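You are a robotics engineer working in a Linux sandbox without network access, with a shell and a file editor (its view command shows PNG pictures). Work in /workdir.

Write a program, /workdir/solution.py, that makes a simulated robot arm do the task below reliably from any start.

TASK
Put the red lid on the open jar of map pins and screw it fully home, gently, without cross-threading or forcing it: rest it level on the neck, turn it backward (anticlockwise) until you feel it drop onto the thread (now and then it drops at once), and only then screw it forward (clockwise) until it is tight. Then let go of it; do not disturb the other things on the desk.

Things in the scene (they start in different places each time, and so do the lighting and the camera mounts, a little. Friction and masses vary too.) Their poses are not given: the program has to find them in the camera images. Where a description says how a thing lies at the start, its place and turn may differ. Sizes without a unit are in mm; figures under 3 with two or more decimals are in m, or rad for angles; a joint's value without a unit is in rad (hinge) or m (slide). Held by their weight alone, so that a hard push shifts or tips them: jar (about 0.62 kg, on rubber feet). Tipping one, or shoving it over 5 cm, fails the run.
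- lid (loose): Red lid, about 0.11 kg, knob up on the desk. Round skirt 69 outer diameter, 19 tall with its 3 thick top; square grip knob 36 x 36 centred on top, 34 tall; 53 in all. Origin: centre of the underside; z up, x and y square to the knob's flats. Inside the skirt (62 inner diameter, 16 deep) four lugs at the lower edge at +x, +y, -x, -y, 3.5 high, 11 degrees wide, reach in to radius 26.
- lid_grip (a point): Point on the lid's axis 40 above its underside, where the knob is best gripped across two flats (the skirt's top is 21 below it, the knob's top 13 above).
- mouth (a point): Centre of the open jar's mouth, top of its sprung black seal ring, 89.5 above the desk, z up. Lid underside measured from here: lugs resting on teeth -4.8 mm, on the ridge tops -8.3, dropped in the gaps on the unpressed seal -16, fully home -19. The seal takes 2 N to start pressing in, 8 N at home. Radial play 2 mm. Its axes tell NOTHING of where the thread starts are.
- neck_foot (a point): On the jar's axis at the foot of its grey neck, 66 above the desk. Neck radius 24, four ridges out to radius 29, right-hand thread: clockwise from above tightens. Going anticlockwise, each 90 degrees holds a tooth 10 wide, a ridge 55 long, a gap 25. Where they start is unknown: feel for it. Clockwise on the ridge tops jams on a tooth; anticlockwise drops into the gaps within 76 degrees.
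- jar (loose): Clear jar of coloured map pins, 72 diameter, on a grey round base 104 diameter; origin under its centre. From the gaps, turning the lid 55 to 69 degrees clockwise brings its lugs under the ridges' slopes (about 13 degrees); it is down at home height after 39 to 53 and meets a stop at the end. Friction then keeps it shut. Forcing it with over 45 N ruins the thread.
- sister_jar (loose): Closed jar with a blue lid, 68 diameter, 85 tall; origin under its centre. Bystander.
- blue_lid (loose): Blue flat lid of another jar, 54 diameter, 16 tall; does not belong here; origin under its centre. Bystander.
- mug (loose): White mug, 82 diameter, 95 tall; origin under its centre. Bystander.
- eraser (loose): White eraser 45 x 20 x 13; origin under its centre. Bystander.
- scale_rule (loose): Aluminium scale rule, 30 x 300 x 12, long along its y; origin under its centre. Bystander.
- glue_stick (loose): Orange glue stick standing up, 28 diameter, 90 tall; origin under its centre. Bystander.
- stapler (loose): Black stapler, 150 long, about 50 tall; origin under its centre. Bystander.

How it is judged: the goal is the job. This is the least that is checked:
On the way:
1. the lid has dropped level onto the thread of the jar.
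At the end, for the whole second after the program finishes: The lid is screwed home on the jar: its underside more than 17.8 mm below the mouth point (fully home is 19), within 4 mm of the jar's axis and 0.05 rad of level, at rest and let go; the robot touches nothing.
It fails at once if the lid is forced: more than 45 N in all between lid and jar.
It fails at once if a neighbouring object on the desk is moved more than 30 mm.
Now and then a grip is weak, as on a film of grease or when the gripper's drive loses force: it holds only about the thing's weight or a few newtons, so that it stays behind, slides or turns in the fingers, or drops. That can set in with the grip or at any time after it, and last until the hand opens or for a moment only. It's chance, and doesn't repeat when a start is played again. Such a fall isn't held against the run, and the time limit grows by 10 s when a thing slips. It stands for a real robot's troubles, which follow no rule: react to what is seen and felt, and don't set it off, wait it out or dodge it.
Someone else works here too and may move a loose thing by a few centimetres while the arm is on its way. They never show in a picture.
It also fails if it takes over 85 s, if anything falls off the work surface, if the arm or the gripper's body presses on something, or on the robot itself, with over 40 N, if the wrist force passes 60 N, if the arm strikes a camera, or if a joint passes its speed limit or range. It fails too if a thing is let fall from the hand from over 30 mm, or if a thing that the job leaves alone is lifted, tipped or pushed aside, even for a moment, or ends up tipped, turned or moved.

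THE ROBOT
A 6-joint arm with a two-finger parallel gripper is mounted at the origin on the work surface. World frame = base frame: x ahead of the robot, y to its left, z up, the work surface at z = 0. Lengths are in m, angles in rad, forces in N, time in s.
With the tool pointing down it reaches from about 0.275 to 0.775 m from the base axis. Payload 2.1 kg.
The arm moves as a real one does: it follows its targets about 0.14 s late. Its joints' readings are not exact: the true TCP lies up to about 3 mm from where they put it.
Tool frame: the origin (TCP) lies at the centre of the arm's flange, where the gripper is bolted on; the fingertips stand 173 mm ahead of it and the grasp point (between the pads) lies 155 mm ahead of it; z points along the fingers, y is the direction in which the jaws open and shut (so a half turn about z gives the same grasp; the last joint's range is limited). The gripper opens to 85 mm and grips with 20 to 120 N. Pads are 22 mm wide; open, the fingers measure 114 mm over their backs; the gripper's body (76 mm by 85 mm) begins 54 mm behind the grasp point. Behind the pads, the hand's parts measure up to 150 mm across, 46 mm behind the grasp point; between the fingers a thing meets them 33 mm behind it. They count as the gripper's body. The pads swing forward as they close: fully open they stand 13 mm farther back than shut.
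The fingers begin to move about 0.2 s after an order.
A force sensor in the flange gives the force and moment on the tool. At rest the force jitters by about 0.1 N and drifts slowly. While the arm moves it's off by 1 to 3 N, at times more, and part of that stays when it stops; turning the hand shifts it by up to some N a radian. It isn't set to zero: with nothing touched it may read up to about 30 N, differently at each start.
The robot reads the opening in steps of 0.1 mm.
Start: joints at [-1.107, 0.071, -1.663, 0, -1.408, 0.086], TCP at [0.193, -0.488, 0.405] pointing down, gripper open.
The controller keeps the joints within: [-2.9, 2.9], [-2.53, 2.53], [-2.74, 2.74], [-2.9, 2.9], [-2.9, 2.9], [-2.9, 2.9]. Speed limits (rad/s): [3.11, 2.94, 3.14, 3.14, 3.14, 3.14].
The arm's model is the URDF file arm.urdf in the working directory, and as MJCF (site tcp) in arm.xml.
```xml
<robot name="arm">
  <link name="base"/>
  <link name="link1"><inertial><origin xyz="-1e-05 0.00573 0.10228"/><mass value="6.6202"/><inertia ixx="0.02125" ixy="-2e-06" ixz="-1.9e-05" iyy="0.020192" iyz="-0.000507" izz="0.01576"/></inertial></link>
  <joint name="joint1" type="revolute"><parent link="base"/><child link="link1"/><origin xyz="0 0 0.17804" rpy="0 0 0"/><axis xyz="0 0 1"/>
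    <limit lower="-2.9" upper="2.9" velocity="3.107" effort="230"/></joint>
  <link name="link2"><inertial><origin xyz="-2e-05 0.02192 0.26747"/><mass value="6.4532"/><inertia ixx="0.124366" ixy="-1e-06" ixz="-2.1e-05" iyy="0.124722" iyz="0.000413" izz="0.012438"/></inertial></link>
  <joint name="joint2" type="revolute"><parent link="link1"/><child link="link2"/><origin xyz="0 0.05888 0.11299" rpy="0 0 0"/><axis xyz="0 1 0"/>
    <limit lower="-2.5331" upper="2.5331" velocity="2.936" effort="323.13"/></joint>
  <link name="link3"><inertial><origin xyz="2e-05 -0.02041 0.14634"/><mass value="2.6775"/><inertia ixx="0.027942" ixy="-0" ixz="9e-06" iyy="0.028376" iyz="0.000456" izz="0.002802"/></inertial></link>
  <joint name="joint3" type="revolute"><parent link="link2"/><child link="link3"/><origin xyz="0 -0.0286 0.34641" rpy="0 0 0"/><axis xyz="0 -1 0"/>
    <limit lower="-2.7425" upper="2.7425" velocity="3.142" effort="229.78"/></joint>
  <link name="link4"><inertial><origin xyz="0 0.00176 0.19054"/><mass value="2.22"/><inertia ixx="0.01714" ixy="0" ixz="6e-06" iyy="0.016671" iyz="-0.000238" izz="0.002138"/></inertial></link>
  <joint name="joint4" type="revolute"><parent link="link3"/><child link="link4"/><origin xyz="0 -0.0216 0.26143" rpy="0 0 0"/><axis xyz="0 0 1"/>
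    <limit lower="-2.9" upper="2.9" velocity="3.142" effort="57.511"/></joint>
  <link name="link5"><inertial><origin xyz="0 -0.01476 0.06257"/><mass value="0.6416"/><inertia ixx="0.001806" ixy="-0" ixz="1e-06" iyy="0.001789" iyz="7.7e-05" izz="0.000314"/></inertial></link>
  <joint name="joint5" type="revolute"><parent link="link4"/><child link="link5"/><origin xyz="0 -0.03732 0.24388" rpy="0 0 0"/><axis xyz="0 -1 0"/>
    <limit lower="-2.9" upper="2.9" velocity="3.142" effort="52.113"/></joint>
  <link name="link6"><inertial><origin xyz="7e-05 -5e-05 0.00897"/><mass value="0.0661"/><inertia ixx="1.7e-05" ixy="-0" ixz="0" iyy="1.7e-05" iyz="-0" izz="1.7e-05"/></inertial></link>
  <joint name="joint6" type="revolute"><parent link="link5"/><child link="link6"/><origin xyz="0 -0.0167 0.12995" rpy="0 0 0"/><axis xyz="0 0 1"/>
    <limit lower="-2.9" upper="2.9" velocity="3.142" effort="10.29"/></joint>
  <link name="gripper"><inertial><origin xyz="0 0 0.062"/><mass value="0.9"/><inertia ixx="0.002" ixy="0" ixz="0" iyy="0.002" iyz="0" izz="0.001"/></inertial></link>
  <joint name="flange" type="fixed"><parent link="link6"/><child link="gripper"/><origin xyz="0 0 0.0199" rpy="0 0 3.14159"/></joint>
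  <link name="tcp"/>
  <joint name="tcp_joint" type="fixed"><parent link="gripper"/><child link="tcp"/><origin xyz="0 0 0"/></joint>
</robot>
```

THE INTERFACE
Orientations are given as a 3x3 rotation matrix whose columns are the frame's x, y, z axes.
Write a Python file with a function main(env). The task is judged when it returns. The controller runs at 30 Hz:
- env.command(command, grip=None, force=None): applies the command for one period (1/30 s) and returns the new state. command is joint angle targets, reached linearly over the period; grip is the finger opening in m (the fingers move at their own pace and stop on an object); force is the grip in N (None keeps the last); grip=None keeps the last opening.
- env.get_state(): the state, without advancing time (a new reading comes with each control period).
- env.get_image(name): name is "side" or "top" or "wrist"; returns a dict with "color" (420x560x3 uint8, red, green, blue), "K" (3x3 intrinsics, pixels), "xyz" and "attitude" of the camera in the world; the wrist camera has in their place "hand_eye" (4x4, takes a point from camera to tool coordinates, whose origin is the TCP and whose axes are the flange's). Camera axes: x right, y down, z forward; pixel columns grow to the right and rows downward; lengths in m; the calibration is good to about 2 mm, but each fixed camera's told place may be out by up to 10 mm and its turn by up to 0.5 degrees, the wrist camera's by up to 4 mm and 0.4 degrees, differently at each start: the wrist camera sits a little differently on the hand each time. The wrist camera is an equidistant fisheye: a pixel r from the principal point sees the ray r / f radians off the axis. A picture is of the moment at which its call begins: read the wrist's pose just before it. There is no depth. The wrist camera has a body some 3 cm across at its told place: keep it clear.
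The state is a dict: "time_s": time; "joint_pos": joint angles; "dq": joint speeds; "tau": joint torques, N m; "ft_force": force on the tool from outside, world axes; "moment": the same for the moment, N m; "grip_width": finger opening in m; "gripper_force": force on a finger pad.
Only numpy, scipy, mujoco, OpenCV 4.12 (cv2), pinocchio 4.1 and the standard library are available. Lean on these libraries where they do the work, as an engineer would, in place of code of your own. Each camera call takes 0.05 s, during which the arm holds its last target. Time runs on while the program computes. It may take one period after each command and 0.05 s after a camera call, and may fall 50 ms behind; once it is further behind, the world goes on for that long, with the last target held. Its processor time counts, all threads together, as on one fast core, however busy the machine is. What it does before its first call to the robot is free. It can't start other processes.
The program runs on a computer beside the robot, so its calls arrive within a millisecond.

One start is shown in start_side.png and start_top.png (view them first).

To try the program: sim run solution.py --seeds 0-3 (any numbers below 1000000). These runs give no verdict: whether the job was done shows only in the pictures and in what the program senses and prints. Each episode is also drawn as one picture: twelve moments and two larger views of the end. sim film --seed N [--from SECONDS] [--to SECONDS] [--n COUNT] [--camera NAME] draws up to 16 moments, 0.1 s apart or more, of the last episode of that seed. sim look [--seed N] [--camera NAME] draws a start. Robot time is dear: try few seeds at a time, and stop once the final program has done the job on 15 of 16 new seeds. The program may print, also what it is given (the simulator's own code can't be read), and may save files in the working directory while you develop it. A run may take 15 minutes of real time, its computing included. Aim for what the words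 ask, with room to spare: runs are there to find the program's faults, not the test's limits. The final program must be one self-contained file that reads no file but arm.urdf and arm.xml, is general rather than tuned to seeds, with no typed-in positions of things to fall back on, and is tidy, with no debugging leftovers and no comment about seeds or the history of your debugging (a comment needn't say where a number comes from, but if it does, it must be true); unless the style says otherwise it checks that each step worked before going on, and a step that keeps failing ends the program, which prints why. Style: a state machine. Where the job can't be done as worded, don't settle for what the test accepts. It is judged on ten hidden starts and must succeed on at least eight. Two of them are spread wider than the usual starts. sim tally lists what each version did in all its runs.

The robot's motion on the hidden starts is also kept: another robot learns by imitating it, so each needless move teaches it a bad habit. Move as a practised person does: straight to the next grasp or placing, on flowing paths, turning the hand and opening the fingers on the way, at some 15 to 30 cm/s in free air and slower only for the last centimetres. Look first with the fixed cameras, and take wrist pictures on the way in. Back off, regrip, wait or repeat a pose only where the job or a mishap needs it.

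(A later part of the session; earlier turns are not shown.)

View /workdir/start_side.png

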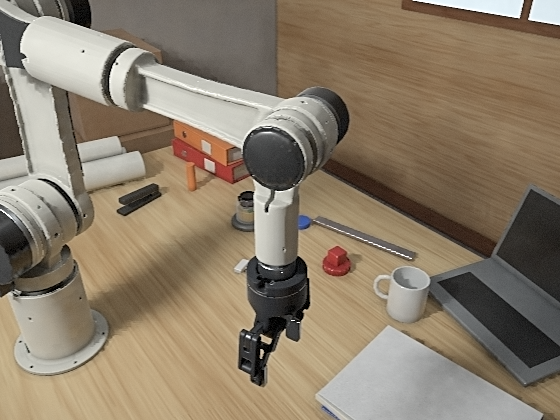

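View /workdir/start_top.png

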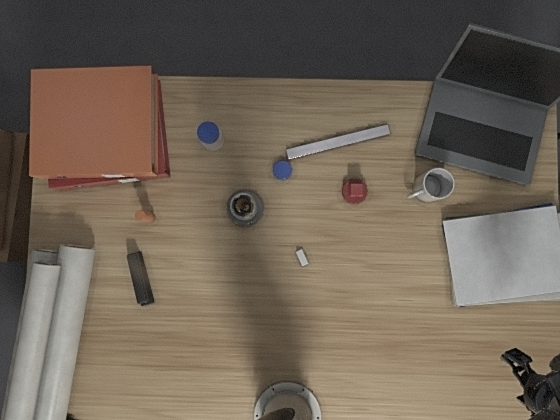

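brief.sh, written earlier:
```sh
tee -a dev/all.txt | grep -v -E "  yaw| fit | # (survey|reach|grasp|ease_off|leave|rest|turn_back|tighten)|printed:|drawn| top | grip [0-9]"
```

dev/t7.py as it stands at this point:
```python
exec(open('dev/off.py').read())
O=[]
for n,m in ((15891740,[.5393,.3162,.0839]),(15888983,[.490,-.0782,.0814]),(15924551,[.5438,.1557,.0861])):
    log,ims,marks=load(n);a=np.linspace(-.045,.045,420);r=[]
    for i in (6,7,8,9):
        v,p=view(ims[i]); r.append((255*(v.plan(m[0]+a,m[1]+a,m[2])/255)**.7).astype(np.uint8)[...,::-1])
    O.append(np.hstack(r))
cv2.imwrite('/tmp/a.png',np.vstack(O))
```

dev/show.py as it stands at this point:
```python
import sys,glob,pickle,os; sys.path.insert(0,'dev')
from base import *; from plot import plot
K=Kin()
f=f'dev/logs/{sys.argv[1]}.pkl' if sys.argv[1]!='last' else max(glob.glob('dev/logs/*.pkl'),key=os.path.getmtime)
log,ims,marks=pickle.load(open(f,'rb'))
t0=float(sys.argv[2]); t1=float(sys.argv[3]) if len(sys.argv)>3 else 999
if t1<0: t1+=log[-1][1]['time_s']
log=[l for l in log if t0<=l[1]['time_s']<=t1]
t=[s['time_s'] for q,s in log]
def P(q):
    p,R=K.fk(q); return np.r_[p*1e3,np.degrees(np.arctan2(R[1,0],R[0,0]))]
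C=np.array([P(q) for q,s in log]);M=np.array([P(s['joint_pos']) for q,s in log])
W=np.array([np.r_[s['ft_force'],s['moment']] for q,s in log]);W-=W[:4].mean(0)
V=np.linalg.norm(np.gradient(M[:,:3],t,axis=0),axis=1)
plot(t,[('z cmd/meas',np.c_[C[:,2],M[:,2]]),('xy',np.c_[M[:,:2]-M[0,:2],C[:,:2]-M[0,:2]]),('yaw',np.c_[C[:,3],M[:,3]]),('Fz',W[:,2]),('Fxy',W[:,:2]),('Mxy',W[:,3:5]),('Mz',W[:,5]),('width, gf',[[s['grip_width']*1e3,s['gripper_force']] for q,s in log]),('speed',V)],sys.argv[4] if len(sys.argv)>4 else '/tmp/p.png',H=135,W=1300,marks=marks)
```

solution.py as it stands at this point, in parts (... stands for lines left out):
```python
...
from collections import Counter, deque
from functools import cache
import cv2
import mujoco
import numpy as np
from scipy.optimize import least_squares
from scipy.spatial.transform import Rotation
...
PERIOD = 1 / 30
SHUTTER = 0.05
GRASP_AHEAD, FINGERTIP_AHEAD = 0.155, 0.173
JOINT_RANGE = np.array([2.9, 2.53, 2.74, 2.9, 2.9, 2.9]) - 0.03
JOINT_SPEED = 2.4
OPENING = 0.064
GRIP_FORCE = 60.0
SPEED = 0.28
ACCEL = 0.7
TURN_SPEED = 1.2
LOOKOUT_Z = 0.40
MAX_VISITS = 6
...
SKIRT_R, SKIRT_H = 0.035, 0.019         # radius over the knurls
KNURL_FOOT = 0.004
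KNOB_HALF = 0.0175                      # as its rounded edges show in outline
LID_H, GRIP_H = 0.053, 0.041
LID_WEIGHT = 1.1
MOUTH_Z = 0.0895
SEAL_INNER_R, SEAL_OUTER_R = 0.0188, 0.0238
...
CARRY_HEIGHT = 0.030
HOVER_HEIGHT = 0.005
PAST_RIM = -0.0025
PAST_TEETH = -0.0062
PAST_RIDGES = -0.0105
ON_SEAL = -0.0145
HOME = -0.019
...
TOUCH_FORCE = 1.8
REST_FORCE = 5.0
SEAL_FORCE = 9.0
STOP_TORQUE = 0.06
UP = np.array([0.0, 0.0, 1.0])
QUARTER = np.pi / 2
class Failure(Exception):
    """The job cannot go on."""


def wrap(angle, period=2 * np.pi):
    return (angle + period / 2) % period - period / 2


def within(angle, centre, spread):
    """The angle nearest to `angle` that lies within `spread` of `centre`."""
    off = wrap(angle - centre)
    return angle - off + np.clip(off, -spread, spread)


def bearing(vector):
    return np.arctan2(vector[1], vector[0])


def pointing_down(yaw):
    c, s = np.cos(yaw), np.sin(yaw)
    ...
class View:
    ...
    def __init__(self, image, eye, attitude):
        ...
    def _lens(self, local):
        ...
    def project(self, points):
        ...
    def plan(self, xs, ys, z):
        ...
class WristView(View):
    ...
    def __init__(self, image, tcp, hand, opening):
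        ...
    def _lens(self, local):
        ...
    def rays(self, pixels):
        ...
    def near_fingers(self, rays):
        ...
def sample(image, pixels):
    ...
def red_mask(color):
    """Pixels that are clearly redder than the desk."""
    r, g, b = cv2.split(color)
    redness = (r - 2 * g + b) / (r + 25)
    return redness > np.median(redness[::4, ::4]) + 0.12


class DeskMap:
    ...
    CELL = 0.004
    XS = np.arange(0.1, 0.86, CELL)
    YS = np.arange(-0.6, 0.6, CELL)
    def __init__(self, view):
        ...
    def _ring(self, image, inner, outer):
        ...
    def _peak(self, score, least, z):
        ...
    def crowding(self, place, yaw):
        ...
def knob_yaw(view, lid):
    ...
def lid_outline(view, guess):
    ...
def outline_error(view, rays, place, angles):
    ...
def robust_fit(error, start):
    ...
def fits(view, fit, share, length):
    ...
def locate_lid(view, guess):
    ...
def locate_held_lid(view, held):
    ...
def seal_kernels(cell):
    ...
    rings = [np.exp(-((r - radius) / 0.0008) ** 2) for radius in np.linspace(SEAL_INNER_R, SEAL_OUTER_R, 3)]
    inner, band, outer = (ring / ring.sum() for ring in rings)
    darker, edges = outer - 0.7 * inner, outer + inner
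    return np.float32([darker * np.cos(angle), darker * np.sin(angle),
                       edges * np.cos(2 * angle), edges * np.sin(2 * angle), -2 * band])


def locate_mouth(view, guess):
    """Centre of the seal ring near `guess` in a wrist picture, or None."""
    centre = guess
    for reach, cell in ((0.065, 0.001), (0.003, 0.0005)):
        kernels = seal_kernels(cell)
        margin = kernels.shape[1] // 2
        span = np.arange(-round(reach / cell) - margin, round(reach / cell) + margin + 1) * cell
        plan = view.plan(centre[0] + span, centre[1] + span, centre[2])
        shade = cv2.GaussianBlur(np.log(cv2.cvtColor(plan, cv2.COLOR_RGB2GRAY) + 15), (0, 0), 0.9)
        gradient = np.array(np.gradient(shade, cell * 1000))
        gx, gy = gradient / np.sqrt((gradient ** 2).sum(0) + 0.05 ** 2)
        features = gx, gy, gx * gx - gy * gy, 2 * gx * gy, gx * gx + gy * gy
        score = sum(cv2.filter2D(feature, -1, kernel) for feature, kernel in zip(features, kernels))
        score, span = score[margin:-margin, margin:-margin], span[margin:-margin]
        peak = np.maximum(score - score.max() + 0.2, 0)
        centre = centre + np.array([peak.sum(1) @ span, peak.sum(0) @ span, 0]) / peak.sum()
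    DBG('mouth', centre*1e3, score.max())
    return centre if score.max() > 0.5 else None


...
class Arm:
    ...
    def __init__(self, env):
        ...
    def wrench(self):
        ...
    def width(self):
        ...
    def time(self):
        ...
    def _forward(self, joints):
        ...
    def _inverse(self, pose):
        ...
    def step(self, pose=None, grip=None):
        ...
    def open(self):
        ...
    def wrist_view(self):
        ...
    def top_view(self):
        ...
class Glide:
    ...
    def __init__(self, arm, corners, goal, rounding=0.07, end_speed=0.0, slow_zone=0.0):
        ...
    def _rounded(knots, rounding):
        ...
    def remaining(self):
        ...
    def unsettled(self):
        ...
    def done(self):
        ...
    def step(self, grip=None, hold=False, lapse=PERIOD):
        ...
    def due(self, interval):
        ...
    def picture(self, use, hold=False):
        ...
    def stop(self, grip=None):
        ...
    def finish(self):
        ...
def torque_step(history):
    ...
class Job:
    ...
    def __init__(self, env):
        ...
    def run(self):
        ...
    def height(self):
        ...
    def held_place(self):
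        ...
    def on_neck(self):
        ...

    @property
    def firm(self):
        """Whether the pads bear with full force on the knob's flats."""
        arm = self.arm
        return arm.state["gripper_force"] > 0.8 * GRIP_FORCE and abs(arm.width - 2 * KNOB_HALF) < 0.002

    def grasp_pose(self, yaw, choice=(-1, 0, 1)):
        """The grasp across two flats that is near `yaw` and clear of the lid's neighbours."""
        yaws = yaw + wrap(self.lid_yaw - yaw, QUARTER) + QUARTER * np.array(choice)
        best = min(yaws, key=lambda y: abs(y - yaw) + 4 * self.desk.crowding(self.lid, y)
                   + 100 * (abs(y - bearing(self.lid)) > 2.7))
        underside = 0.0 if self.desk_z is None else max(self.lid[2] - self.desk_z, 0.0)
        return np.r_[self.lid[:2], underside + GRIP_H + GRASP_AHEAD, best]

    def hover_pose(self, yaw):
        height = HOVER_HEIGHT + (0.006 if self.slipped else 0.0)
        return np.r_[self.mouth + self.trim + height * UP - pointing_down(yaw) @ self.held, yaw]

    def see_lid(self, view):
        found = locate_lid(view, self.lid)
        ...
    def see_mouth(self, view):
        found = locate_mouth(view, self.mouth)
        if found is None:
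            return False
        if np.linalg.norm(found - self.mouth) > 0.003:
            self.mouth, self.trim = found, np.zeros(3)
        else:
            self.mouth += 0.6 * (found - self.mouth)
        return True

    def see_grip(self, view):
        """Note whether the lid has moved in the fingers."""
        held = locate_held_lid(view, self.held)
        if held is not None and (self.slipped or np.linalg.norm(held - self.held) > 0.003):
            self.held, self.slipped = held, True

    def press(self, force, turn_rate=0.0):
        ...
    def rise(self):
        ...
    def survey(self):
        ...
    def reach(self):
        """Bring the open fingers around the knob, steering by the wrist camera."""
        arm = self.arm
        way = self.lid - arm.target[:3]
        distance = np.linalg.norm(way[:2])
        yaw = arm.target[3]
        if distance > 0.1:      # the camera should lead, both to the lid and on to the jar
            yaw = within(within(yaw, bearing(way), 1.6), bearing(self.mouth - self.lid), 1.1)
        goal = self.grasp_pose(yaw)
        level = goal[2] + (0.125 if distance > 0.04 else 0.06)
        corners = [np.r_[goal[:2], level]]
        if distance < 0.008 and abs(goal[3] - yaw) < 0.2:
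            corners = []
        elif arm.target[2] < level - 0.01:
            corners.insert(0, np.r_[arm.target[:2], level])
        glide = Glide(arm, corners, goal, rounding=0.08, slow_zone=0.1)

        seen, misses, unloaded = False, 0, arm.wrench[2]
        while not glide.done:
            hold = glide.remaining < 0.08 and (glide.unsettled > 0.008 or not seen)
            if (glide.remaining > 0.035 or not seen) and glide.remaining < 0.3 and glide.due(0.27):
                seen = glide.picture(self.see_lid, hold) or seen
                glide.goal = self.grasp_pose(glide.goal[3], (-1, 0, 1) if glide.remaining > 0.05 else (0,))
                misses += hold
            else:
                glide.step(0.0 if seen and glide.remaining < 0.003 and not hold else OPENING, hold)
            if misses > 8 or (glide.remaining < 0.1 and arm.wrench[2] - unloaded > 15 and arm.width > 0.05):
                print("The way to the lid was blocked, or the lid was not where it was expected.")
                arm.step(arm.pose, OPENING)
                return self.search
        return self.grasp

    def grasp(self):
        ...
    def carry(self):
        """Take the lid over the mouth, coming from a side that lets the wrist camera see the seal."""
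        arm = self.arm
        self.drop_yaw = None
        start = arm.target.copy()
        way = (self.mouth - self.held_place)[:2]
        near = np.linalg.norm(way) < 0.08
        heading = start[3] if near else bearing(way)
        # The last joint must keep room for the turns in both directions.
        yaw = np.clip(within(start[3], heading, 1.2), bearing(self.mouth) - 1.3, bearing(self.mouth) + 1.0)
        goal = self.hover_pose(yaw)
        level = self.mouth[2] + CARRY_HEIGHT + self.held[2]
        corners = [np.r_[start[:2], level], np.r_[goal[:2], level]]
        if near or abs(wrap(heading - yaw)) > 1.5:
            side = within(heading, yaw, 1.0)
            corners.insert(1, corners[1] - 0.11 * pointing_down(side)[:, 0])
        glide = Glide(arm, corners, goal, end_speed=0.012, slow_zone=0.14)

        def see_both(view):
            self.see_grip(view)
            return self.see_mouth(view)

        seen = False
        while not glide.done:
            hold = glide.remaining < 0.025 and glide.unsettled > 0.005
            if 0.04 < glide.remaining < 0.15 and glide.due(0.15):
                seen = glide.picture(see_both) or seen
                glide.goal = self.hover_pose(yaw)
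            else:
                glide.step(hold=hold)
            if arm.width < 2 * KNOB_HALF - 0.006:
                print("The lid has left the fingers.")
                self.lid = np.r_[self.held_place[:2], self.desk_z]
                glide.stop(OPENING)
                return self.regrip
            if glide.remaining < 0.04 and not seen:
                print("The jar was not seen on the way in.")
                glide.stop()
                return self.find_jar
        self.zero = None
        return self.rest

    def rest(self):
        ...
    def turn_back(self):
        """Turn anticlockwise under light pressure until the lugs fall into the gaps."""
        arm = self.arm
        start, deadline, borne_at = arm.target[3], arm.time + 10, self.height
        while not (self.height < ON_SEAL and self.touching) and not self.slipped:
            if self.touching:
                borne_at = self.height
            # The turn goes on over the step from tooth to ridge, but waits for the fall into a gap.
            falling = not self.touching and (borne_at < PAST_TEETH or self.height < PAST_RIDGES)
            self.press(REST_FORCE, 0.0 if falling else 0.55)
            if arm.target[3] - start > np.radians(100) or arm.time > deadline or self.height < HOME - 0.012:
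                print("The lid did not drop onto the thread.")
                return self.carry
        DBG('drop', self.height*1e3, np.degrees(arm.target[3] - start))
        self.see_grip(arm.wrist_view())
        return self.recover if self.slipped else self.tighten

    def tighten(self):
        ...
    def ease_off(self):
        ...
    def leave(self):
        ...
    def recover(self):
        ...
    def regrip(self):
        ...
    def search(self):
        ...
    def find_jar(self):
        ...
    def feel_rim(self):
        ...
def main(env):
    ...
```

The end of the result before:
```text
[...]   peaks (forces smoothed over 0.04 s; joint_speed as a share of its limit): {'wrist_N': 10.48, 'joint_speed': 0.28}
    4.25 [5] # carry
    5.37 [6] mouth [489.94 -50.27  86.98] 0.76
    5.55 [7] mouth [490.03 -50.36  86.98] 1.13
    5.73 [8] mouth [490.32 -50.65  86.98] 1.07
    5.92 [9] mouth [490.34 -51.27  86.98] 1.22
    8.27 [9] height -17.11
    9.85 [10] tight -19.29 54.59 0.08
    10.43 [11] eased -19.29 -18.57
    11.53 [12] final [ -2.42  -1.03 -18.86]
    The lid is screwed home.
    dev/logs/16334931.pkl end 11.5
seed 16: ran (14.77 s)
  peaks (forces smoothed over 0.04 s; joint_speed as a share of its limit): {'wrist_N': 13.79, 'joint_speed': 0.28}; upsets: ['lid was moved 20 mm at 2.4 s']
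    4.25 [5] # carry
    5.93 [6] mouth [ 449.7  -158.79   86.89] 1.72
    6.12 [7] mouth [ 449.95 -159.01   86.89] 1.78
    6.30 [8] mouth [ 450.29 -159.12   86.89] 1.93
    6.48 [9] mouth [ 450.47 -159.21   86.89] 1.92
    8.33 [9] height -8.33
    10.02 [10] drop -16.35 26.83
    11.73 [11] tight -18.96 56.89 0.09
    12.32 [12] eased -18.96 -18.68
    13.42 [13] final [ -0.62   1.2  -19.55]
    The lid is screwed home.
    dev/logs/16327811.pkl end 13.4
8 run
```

```bash
cd /workdir; awk '/^seed 9:/,/pkl/' dev/all.txt; awk '/^seed 11:/,/pkl/' dev/all.txt; awk '/^seed 14:/,/carry/' dev/all.txt; cat > dev/ims.py <<'E'
exec(open('dev/off.py').read())
O=[]
for a in sys.argv[1:]:
    n,ii=a.split(':');log,ims,marks=load(n)
    print(n,'pad force',[round(s['gripper_force']) for q,s in log if s['gripper_force']>0][::8])
    for i in map(int,ii.split(',')):
        v,p=view(ims[i]); im=v.color[...,::-1].copy()
        if p is not None:
            r=lid_outline(v,p[:3]-[0,0,.23])
            if r is not None:
                for u in v.project(v.eye+r): im[int(u[1]+.5),int(u[0]+.5)]=(0,255,0)
        cv2.putText(im,f'{n}:{i}',(5,15),0,.5,(0,0,0));O.append(im)
while len(O)%3:O.append(O[0]*0)
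cv2.imwrite('/tmp/a.png',np.vstack([np.hstack(O[k:k+3]) for k in range(0,len(O),3)]))
E
python3 dev/ims.py 16313365:6,8,12 16303585:5,7,10 16311862:3,4,5
```

View /tmp/a.png

```text
seed 9: ran (19.68 s)
  peaks (forces smoothed over 0.04 s; joint_speed as a share of its limit): {'wrist_N': 12.97, 'joint_speed': 0.43}; upsets: ['lid was moved 22 mm at 3.0 s']
  printed:
    0.00 [-1] # survey
    0.00 [0] top [604. 248.   0.] 7.44 [544.  -96.   89.5]
    0.00 [0] # reach
    2.62 [1] fit [599.05 249.87  -0.69] [] [ 123.94 -179.73  344.17] 0.99 1.02
    2.62 [1]   yaw 9.77
    2.93 [2] fit [598.6  250.75  -2.38] [] [  76.57 -106.13  337.27] 0.96 0.95
    2.93 [2]   yaw 10.88
    3.25 [3] fit [578.94 240.49  -3.39] [] [  8.64 -29.59 324.76] 0.81 0.79
    3.25 [3]   yaw 10.39
    3.57 [4] fit [577.63 239.27  -4.42] [] [-11.39   1.35 282.08] 0.88 0.84
    3.57 [4]   yaw 9.29
    3.88 [5] fit [577.49 238.77  -4.6 ] [] [ -3.07   1.3  253.25] 0.91 0.86
    3.88 [5]   yaw 8.92
    4.33 [5] # grasp
    4.70 [5] grip 35.22 59.71
    4.70 [6] fit [577.98 237.67  -3.46] [] [ -0.15   1.53 200.23] 0.96 0.51
    4.70 [6] # carry
    6.18 [7] fit [557.74  62.76 112.94] [] [ -3.7   -0.49 205.31] 0.80 0.45
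    6.18 [7] mouth [ 531.94 -103.68   86.05] 1.51
    6.37 [8] fit [554.06  28.17 112.83] [] [ -3.73  -0.55 205.24] 0.80 0.44
    6.37 [8] mouth [ 532.44 -103.72   86.05] 1.52
    6.55 [9] fit [547.1   -7.57 117.67] [] [ -3.44  -0.38 204.89] 0.74 0.41
    6.55 [9] mouth [ 532.67 -103.92   86.05] 1.47
    6.73 [10] fit [542.16 -46.39 127.11] [] [ -0.5    1.83 200.58] 0.81 0.44
    6.73 [10] mouth [ 533.19 -103.73   86.05] 1.61
    7.25 [10] # rest
    9.12 [10] height -8.91
    9.12 [11] fit [ 533.21 -103.88   77.32] [] [ -0.44   1.69 200.4 ] 1.00 0.54
    9.12 [11] # recover
    The lid has slipped in the fingers.
    9.20 [11] # regrip
    9.53 [12] fit [ 533.09 -104.09   77.41] [] [ -0.44   1.93 200.28] 0.99 0.75
    9.53 [12]   yaw -28.63
    9.53 [12] # reach
    9.62 [13] fit [ 533.15 -104.12   77.66] [] [ -0.37   1.93 200.03] 0.97 0.77
    9.62 [13]   yaw -28.43
    9.93 [14] fit [ 533.55 -103.96   77.9 ] [] [  0.28   1.44 213.91] 0.99 0.92
    9.93 [14]   yaw -28.02
    10.25 [15] fit [ 534.43 -103.75   77.32] [] [  0.26   1.19 233.32] 1.00 0.92
    10.25 [15]   yaw -29.08
    10.57 [16] fit [ 535.04 -103.08   77.5 ] [] [  0.26   0.62 246.18] 0.97 0.89
    10.57 [16]   yaw -29.40
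    10.88 [17] fit [ 535.33 -102.53   76.85] [] [  0.08  -0.14 258.14] 0.99 0.94
    10.88 [17]   yaw -29.17
    11.60 [17] # grasp
    11.97 [17] grip 35.22 59.44
    11.97 [18] fit [ 536.8  -103.37   78.  ] [] [ -0.06   1.51 198.9 ] 0.98 0.53
    11.97 [18] # rest
    12.12 [18] height -8.03
    12.12 [19] fit [ 536.83 -103.36   78.03] [] [ -0.05   1.53 198.89] 0.98 0.53
    12.12 [19] # turn_back
    14.63 [19] drop -16.33 55.96
    14.63 [20] fit [ 536.25 -101.11   70.13] [] [  0.17   1.72 198.48] 0.99 0.53
    14.63 [20] # tighten
    16.58 [20] tight -18.87 60.91 0.06
    16.62 [21] fit [ 536.51 -102.59   67.25] [] [  0.04   1.54 198.79] 0.98 0.53
    16.62 [21] # ease_off
    17.23 [21] eased -18.91 -18.39
    17.23 [21] # leave
    18.33 [22] fit [ 536.25 -102.07   66.37] [] [  0.32   1.18 257.62] 0.98 0.94
    18.33 [22]   yaw -34.73
    18.33 [22] final [  3.33   1.7  -19.68]
    The lid is screwed home.
    dev/logs/16313365.pkl end 18.3
seed 11: ran (16.43 s)
  peaks (forces smoothed over 0.04 s; joint_speed as a share of its limit): {'wrist_N': 10.44, 'joint_speed': 0.41}
  printed:
    0.00 [-1] # survey
    0.00 [0] top [ 600. -216.    0.] -19.79 [404.   88.   89.5]
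    0.00 [0] # reach
    1.67 [2] fit [ 620.29 -208.75   -8.41] [] [-115.6  -102.09  352.67] 0.90 0.40
    1.98 [3] fit [ 618.11 -209.49   -7.33] [] [-50.93 -44.45 332.84] 0.94 0.80
    1.98 [3]   yaw -17.44
    2.30 [4] fit [ 616.93 -210.55   -7.21] [] [-11.21 -14.22 289.04] 0.99 0.97
    2.30 [4]   yaw -17.91
    2.95 [4] # grasp
    3.32 [4] grip 35.09 61.33
    3.32 [5] fit [ 615.75 -211.79   -6.58] [] [  1.64   1.37 203.53] 0.97 0.56
    3.32 [5] # carry
    5.40 [6] fit [489.58 107.25 114.21] [] [  1.23   1.45 204.24] 0.87 0.50
    5.40 [6] mouth [409.01  96.93  82.93] 1.02
    5.62 [7] fit [473.17 142.15 113.82] [] [  1.31   1.43 204.21] 0.99 0.56
    5.62 [7] mouth [408.31  96.43  82.93] 1.04
    5.80 [8] fit [458.48 160.21 113.21] [] [  1.31   1.51 204.21] 0.93 0.52
    5.80 [8] mouth [407.99  95.41  82.93] 1.16
    5.98 [9] fit [441.22 152.19 112.51] [] [  1.39   1.52 204.12] 0.97 0.55
    5.98 [9] mouth [408.1   94.05  82.93] 1.18
    6.53 [9] # rest
    7.67 [9] height -3.96
    7.67 [10] fit [407.97  96.26  72.21] [] [ -0.5    1.03 210.29] 0.92 0.52
    7.67 [10] # recover
    The lid has slipped in the fingers.
    7.75 [10] # regrip
    8.08 [11] fit [408.29  95.04  74.23] [] [  0.9    1.25 208.14] 0.96 0.76
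    8.08 [11]   yaw 27.69
    8.08 [11] # reach
    8.17 [12] fit [408.25  95.09  74.14] [] [  0.83   1.26 208.24] 0.95 0.84
    8.17 [12]   yaw 27.89
    8.45 [12] # grasp
    8.78 [12] grip 35.09 61.31
    8.78 [13] fit [407.79  94.57  74.01] [] [  0.18   1.12 202.84] 0.97 0.53
    8.78 [13] # rest
    8.93 [13] height -8.91
    8.93 [14] fit [407.81  94.61  73.98] [] [  0.16   1.09 202.88] 0.98 0.54
    8.93 [14] # turn_back
    11.52 [14] drop -17.05 53.09
    11.52 [15] fit [408.08  93.53  65.66] [] [  0.15   1.16 203.06] 1.00 0.55
    11.52 [15] # tighten
    13.40 [15] tight -19.58 59.75 0.10
    13.43 [16] fit [408.43  94.42  63.54] [] [  0.3    1.15 202.64] 0.99 0.55
    13.43 [16] # ease_off
    13.98 [16] eased -19.59 -19.14
    13.98 [16] # leave
    15.08 [17] fit [406.51  95.26  62.9 ] [] [ -1.17   2.16 261.02] 0.94 0.91
    15.08 [17]   yaw 22.02
    15.08 [17] final [ -1.64   0.47 -20.02]
    The lid is screwed home.
    dev/logs/16303585.pkl end 15.1
seed 14: ran (15.27 s)
  peaks (forces smoothed over 0.04 s; joint_speed as a share of its limit): {'wrist_N': 12.69, 'joint_speed': 0.37}
  printed:
    0.00 [-1] # survey
    0.00 [0] top [ 476. -320.    0.] -16.14 [456.  196.   89.5]
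    0.00 [0] # reach
    1.22 [1] fit [ 482.95 -325.7    -0.13] [] [ 132.74 -151.21  372.21] 0.95 0.98
    1.22 [1]   yaw -17.59
    1.53 [2] fit [ 482.94 -325.74    0.11] [] [151.87 -79.57 364.12] 0.88 0.89
    1.53 [2]   yaw -17.27
    1.85 [3] fit [ 483.36 -325.11   -1.2 ] [] [139.74 -20.81 357.64] 0.88 0.86
    1.85 [3]   yaw -19.62
    2.17 [4] fit [ 483.15 -325.17    0.33] [] [106.57  23.66 348.36] 0.85 0.84
    2.17 [4]   yaw -20.28
    2.48 [5] fit [ 483.48 -324.42   -0.56] [] [ 56.05  34.97 337.89] 0.89 0.87
    2.48 [5]   yaw -19.12
    2.80 [6] fit [ 482.99 -324.08   -2.17] [] [ 10.72   8.54 298.11] 0.94 0.91
    2.80 [6]   yaw -18.54
    3.55 [6] # grasp
    3.92 [6] grip 35.09 61.46
    3.92 [7] fit [ 484.44 -326.05   -3.06] [] [ -1.29   1.42 199.84] 0.98 0.53
    3.92 [7] # carry
16313365 pad force [15, 36, 32, 32, 32, 32, 32, 32, 32, 32, 32, 32, 32, 32, 32, 32, 32, 13, 59, 59, 59, 59, 59, 59, 59, 60, 60, 60, 61, 61, 61, 61, 61, 61, 61, 61, 60, 60]
16303585 pad force [5, 60, 60, 60, 60, 60, 60, 60, 60, 60, 60, 9, 66, 66, 66, 66, 68, 61, 61, 61, 61, 60, 60, 60, 60, 60, 60, 60, 61, 61, 61, 61, 61, 61, 61, 61, 60]
16311862 pad force [4, 60, 60, 60, 60, 60, 60, 60, 60, 60, 60, 60, 60, 60, 60, 60, 60, 61, 61, 61, 61, 60, 60, 60, 61, 61, 61, 61, 61, 61, 61, 61, 60, 60]
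```

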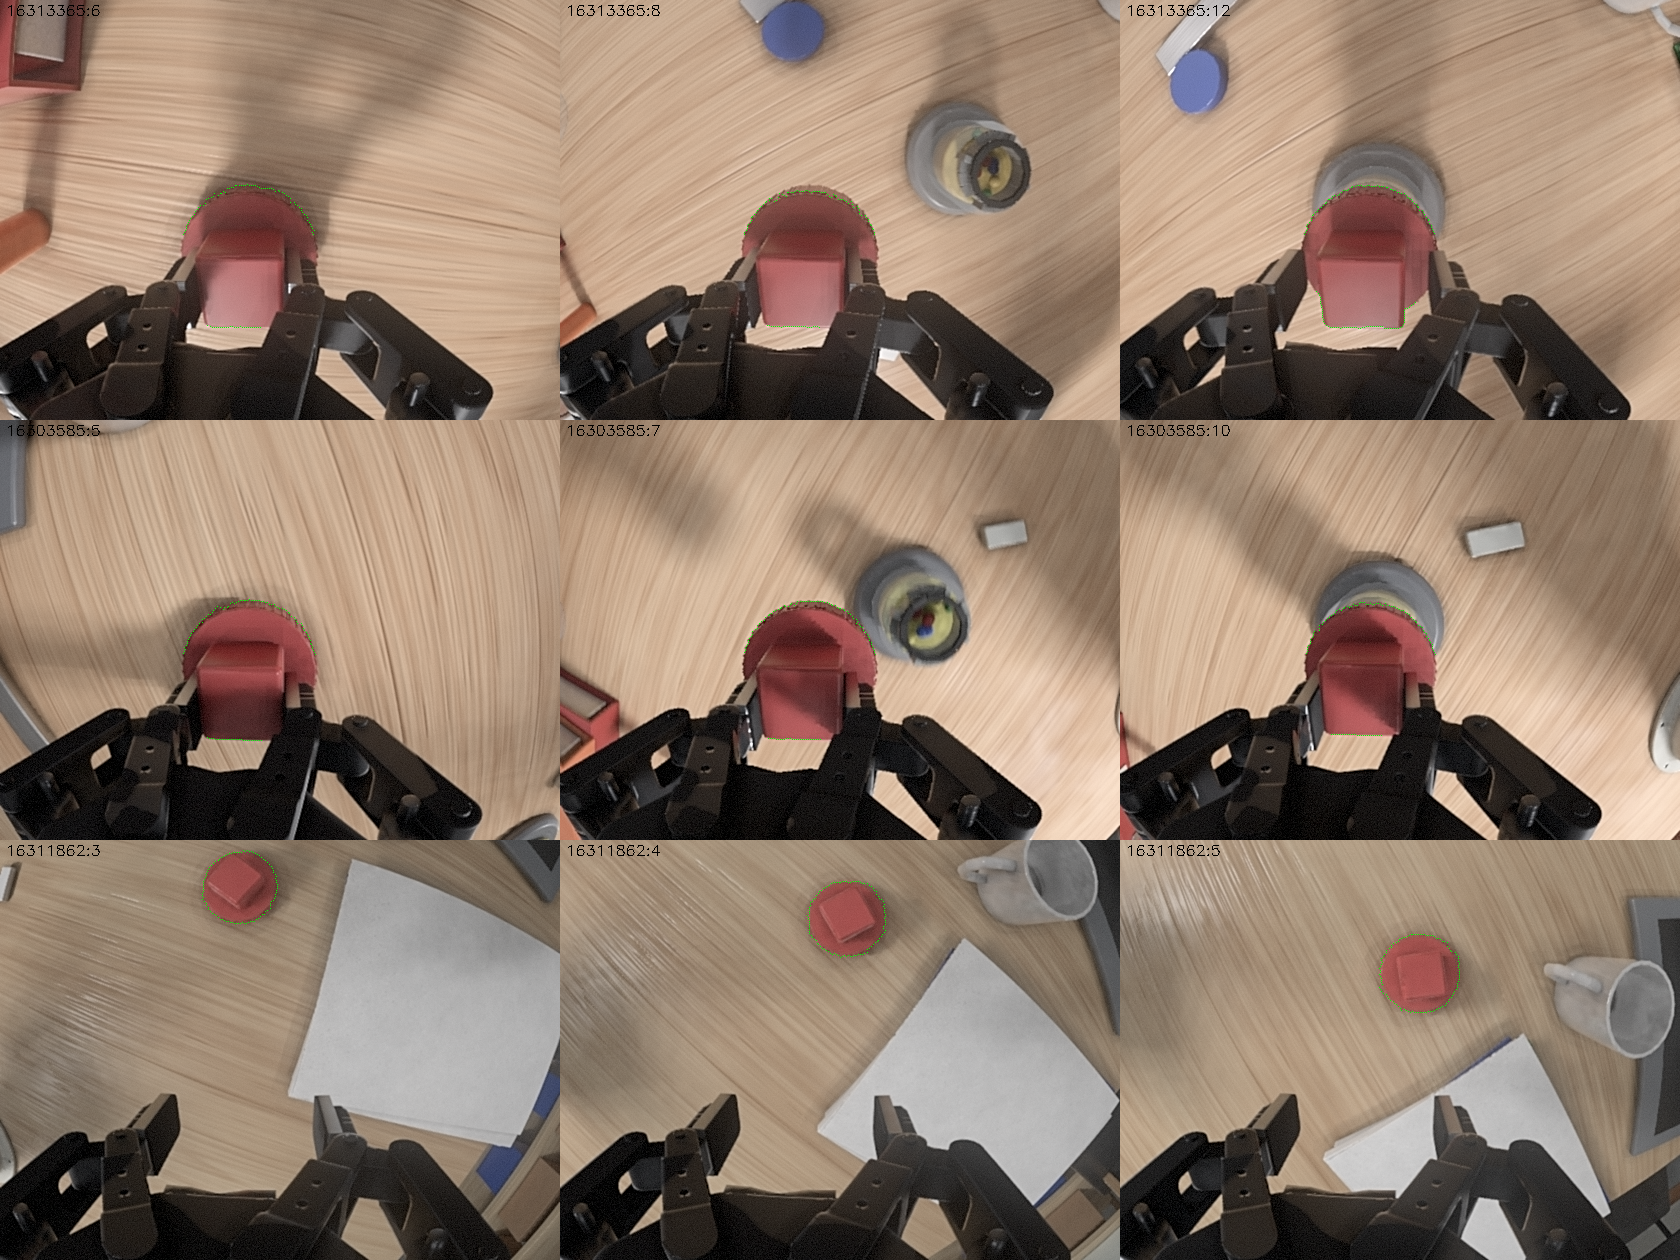

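```bash
cd /workdir; cat > dev/ed.py <<'E'
s=open('solution.py').read()
def rep(a,b):
    global s
    assert s.count(a)==1,(a,s.count(a)); s=s.replace(a,b)
def cut(a,b,new=''):
    global s
    i=s.index(a); j=s.index(b,i); s=s[:i]+new+s[j:]
def save(): open('solution.py','w').write(s)
E
python3 - <<'E'
exec(open('dev/ed.py').read())
cut('def within(','def bearing(')
rep('''@cache
''','''def lid_slide(view, held):
    """How far the lid has slid out of the fingers from `held`, judged by the knob's crisp far edge."""
    place = view.tcp + view.hand @ held
    rays = lid_outline(view, place)
    if rays is None:
        return 0.0
    eye, rays = (view.eye - place) @ view.hand, rays @ view.hand
    rays = rays[rays[:, 0] < -0.3]
    edge = eye + rays * ((-KNOB_HALF - eye[0]) / rays[:, :1])
    edge = edge[np.abs(edge[:, 1]) < 0.012]
    return np.median(edge[:, 2]) + LID_H if len(edge) > 10 else 0.0


@cache
''')
cut('        held = locate_held_lid(view, self.held)\n','    def press','''        slide = lid_slide(view, self.held)
        DBG('slide', slide*1e3)
        if abs(slide) > 0.0015:
            self.held[2] += slide
            self.slipped = True

''')
cut('    def grasp_pose','    def hover_pose','''    def grasp_pose(self, yaw, choose):
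        """The grasp across two flats nearest to `yaw`; with `choose`, one clear of the lid's neighbours."""
        underside = 0.0 if self.desk_z is None else max(self.lid[2] - self.desk_z, 0.0)
        best = yaw + wrap(self.lid_yaw - yaw, QUARTER)
        if choose and underside < 0.04:
            yaws = [y for y in best + QUARTER * np.arange(-1, 2) if abs(y - bearing(self.lid)) < 2.7]
            best = min(yaws, key=lambda y: abs(y - yaw) + 4 * self.desk.crowding(self.lid, y))
        return np.r_[self.lid[:2], underside + GRIP_H + GRASP_AHEAD, best]

    def carry_yaw(self, yaw, heading):
        """The yaw nearest to `yaw` that has the camera leading and leaves the last joint room to turn."""
        outward = bearing(self.mouth)
        return np.clip(np.clip(yaw, heading - 1.2, heading + 1.2), outward - 1.3, outward + 1.2)

''')
cut('        if distance > 0.1: ','        level = goal[2] +','''        if distance > 0.1:
            # Do half of the turn that the carry needs, with the camera not trailing too far behind.
            yaw = (yaw + self.carry_yaw(yaw, bearing(self.mouth - self.lid))) / 2
            yaw = np.clip(yaw, bearing(way) - 1.9, bearing(way) + 1.9)
        goal = self.grasp_pose(yaw, choose=np.linalg.norm(way) > GRIP_H + GRASP_AHEAD + 0.03)
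''')
rep('(-1, 0, 1) if glide.remaining > 0.05 else (0,))','choose=glide.remaining > 0.06)')
cut('        # The last joint must keep','        goal = self.hover_pose(yaw)','        yaw = self.carry_yaw(start[3], heading)\n')
rep('side = within(heading, yaw, 1.0)','side = np.clip(heading, yaw - 1.2, yaw + 1.2)')
rep('abs(wrap(heading - yaw)) > 1.5','abs(heading - yaw) > 1.5')
rep('np.radians(100)','np.radians(95)')
save()
E
cat > dev/t9.py <<'E'
exec(open('dev/off.py').read())
L=[pickle.load(open(f,'rb'))+(f,) for f in sorted(glob.glob('dev/logs/*.pkl'))]
def mk(th):
    def red_mask(color):
        r, g, b = cv2.split(color); e = (r - 2 * g + b) / (r + 25)
        return e > np.median(e[::4, ::4]) + th
    return red_mask
for th in (.06,.08,.1,.12):
  red_mask=mk(th);E=[];A=[]
  for log,ims,marks,f in L:
    vs=[view(e)[0] for e in ims if e[0]=='wrist']; k=[i for i,v in enumerate(vs) if v.opening<.04][0]
    pre=locate_lid(vs[k-1],np.r_[vs[k].tcp[:2],0]); vs=vs[k:]
    vs=vs[:[i for i,v in enumerate(vs) if v.opening>.04][0]]
    h=locate_held_lid(vs[0],np.array([0,0,.2]))
    H=[locate_held_lid(v,h) for v in vs[1:]]
    E.append(max(9 if x is None else abs(x[0]-h[0])*1e3 for x in H))
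    A.append((h-(pre[0]-vs[0].tcp)@vs[0].hand)*1e3 if pre else [9,9,9])
    if th==.1: print(f,np.array([lid_slide(v,h) for v in vs])*1e3)
  print(th,np.array(E),np.mean(A,0),np.std(A,0))
E
python3 dev/t9.py
```

```text
0.06 [0.77 0.87 0.83 0.8  0.65 0.51 0.58 0.89 1.01 1.33 0.71 0.9  0.73 2.34 0.55 0.96 9.   0.89] [-0.17 -0.46  1.74] [1.11 1.83 1.08]
0.08 [0.72 0.87 0.7  0.7  0.55 0.43 0.48 0.71 0.85 1.26 0.7  0.65 0.6  2.68 0.52 0.88 0.62 0.86] [ 0.05 -0.35  1.  ] [1.02 1.83 0.9 ]
dev/logs/14162124.pkl [0.08 0.37 0.4  0.34 0.44 0.51 0.38]
dev/logs/15516569.pkl [0.09 0.71 0.6  0.56 0.12 0.51 0.11 0.67]
dev/logs/15518326.pkl [0.14 0.26 0.33 0.37 0.32 0.37 0.11 0.38]
dev/logs/15518869.pkl [ 0.07  0.41  0.36  0.44  0.41  0.37 -0.13  0.27]
dev/logs/15524431.pkl [ 0.09  0.07  0.12  0.16  0.19  0.13 -0.94 -0.05]
dev/logs/15888983.pkl [-0.03 -0.04  0.1   0.11  0.06  0.14 -0.19]
dev/logs/15891740.pkl [-0.09 -0.03 -0.04 -0.04 -0.04 -0.04  0.07]
dev/logs/15895271.pkl [0.03 0.13 0.13 0.17 0.14 0.11 0.25 0.27]
dev/logs/15897946.pkl [ 0.    0.53  0.64 -0.89  0.77  0.78 -0.15  0.42]
dev/logs/15924551.pkl [ 0.09  0.58  0.59  0.61  0.13  0.23 -4.32]
dev/logs/16276798.pkl [ 0.13 -0.9  -0.3  -1.33 -0.22  0.14  0.16 -0.23]
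dev/logs/16280785.pkl [0.   0.26 0.24 0.29 0.28 0.23 0.1  0.52]
dev/logs/16303408.pkl [-0.04  0.    0.03 -0.03  0.02  0.03 -0.51 -0.02]
dev/logs/16303585.pkl [0.02 0.34 0.44 0.41 0.45 3.8 ]
dev/logs/16311862.pkl [ 0.    0.09  0.08 -0.02  0.08 -0.08 -0.2   0.04]
dev/logs/16313365.pkl [ 0.2   0.46  0.33  0.36  0.11 -0.23]
dev/logs/16327811.pkl [ 0.12  0.17  0.08  0.1  -0.49 -0.1   0.36  0.59]
dev/logs/16334931.pkl [ 0.08  0.1  -0.01  0.06  0.06  0.08 -0.27]
0.1 [0.68 0.88 0.74 0.77 0.42 0.36 0.39 0.61 0.82 1.22 0.58 0.66 0.49 0.49 0.48 3.53 0.4  0.76] [ 0.17 -0.3   0.58] [0.99 1.83 0.97]
0.12 [0.84 0.88 0.9  0.73 0.42 0.26 0.41 0.52 0.7  1.13 0.71 0.55 0.36 2.27 0.28 3.6  0.47 0.69] [ 0.25 -0.28  0.24] [0.97 1.82 0.9 ]
```

```bash
cd /workdir; python3 - <<'E'
exec(open('dev/ed.py').read())
rep('::4]) + 0.12','::4]) + 0.1'); rep('abs(slide) > 0.0015','abs(slide) > 0.002')
save()
E
cat > dev/inj.sh <<'E'
# usage: inj.sh kind value seeds
f=dev/inj_$1_$2.py
cat dev/run.py > $f
cat >> $f <<EOF
KIND,VAL='$1',$2
S={'n':0,'on':False,'carry':0}
J=G['Job'];oc=J.carry
def carry(self): S['carry']+=1; return oc(self)
J.carry=carry
og=G['Glide'].step
def gs(self,*a,**k):
    if KIND=='drop' and S['carry']==1 and self.remaining<VAL: S['on']=True
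    return og(self,*a,**k)
G['Glide'].step=gs
ocmd=Proxy.command
def cmd(s,q,grip=None,force=None):
    if S['on']:
        S['n']+=1
        if S['n']<8: grip=.039
        elif S['n']==8: grip=0.
    return ocmd(s,q,grip,force)
Proxy.command=cmd
om=G['locate_mouth']
def lm(v,g):
    c=om(v,g)
    if KIND=='blind' and S['carry']==1: return None
    if c is not None and (KIND=='bias' or KIND=='moved' and S['carry']==1): c=c+np.array([.6,.8,0])*VAL
    return c
G['locate_mouth']=lm
EOF
sim run $f --seeds $3 | sh dev/brief.sh | grep -v -E " mouth | slide "
E
sh dev/inj.sh drop 9 11; sh dev/inj.sh drop 0.25 14; sh dev/inj.sh drop 0.11 10;  sh dev/inj.sh drop 0.06 15; ls -t pics | head -4
```

```text
seed 11: ran (16.2 s)
  peaks (forces smoothed over 0.04 s; joint_speed as a share of its limit): {'wrist_N': 13.77, 'joint_speed': 0.3}
    3.32 [5] # carry
    The lid has left the fingers.
    4.17 [5] # regrip
    5.92 [9] # carry
    10.07 [13] height -8.47
    11.48 [14] drop -16.69 21.29
    13.20 [15] tight -19.19 56.89 0.09
    13.75 [16] eased -19.24 -18.84
    14.85 [17] final [ -1.74   0.08 -19.11]
    The lid is screwed home.
    dev/logs/16473544.pkl end 14.8
1 run
seed 14: ran (23.83 s)
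  peaks (forces smoothed over 0.04 s; joint_speed as a share of its limit): {'wrist_N': 12.61, 'joint_speed': 0.42}
    2.78 [5] # carry
    The lid has left the fingers.
    5.28 [6] # regrip
    8.02 [13] # carry
    11.45 [20] height 2.59
    The lid came down on the rim.
    11.45 [21] # feel_rim
    12.00 [21] trim [ 1.18 -0.92  0.  ] [ 54.55 -42.63   0.  ]
    12.00 [21] # carry
    15.03 [27] height -0.96
    15.03 [28] # recover
    The lid has slipped in the fingers.
    15.12 [28] # regrip
    16.27 [31] height -5.47
    19.05 [32] drop -16.95 63.31
    20.83 [33] tight -19.61 58.06 0.08
    21.38 [34] eased -19.64 -19.15
    22.48 [35] final [ -0.37  -0.8  -19.19]
    The lid is screwed home.
    dev/logs/16507318.pkl end 22.5
1 run
seed 10: ran (57.71 s, 0.11 s of it while the program computed)
  peaks (forces smoothed over 0.04 s; joint_speed as a share of its limit): {'wrist_N': 13.2, 'joint_speed': 0.45}
    3.85 [5] # carry
    The lid has left the fingers.
    6.23 [9] # regrip
    6.67 [10] # search
    The way to the lid was blocked, or the lid was not where it was expected.
    15.28 [24] # search
    The way to the lid was blocked, or the lid was not where it was expected.
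    24.55 [38] # search
    The way to the lid was blocked, or the lid was not where it was expected.
    33.82 [52] # search
    The way to the lid was blocked, or the lid was not where it was expected.
    43.08 [66] # search
    The way to the lid was blocked, or the lid was not where it was expected.
    52.35 [80] # search
    Stopped: the step 'survey' keeps failing.
    dev/logs/16568472.pkl end 56.3
1 run
seed 15: ran (32.32 s)
  peaks (forces smoothed over 0.04 s; joint_speed as a share of its limit): {'wrist_N': 47.45, 'joint_speed': 0.75}
    4.25 [5] # carry
    The lid has left the fingers.
    6.70 [9] # regrip
    7.03 [10] # search
    The grip on the knob is not firm.
    16.35 [18] # regrip
    16.38 [19] # search
    The way to the lid was blocked, or the lid was not where it was expected.
    20.02 [26] # search
    The way to the lid was blocked, or the lid was not where it was expected.
    24.15 [36] # search
    The way to the lid was blocked, or the lid was not where it was expected.
    27.08 [42] # search
    The way to the lid was blocked, or the lid was not where it was expected.
    29.73 [47] # search
    Stopped: the step 'reach' keeps failing.
    dev/logs/16626139.pkl end 31.0
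1 run
film_26_15.png
film_25_10.png
film_24_14.png
film_23_11.png
```

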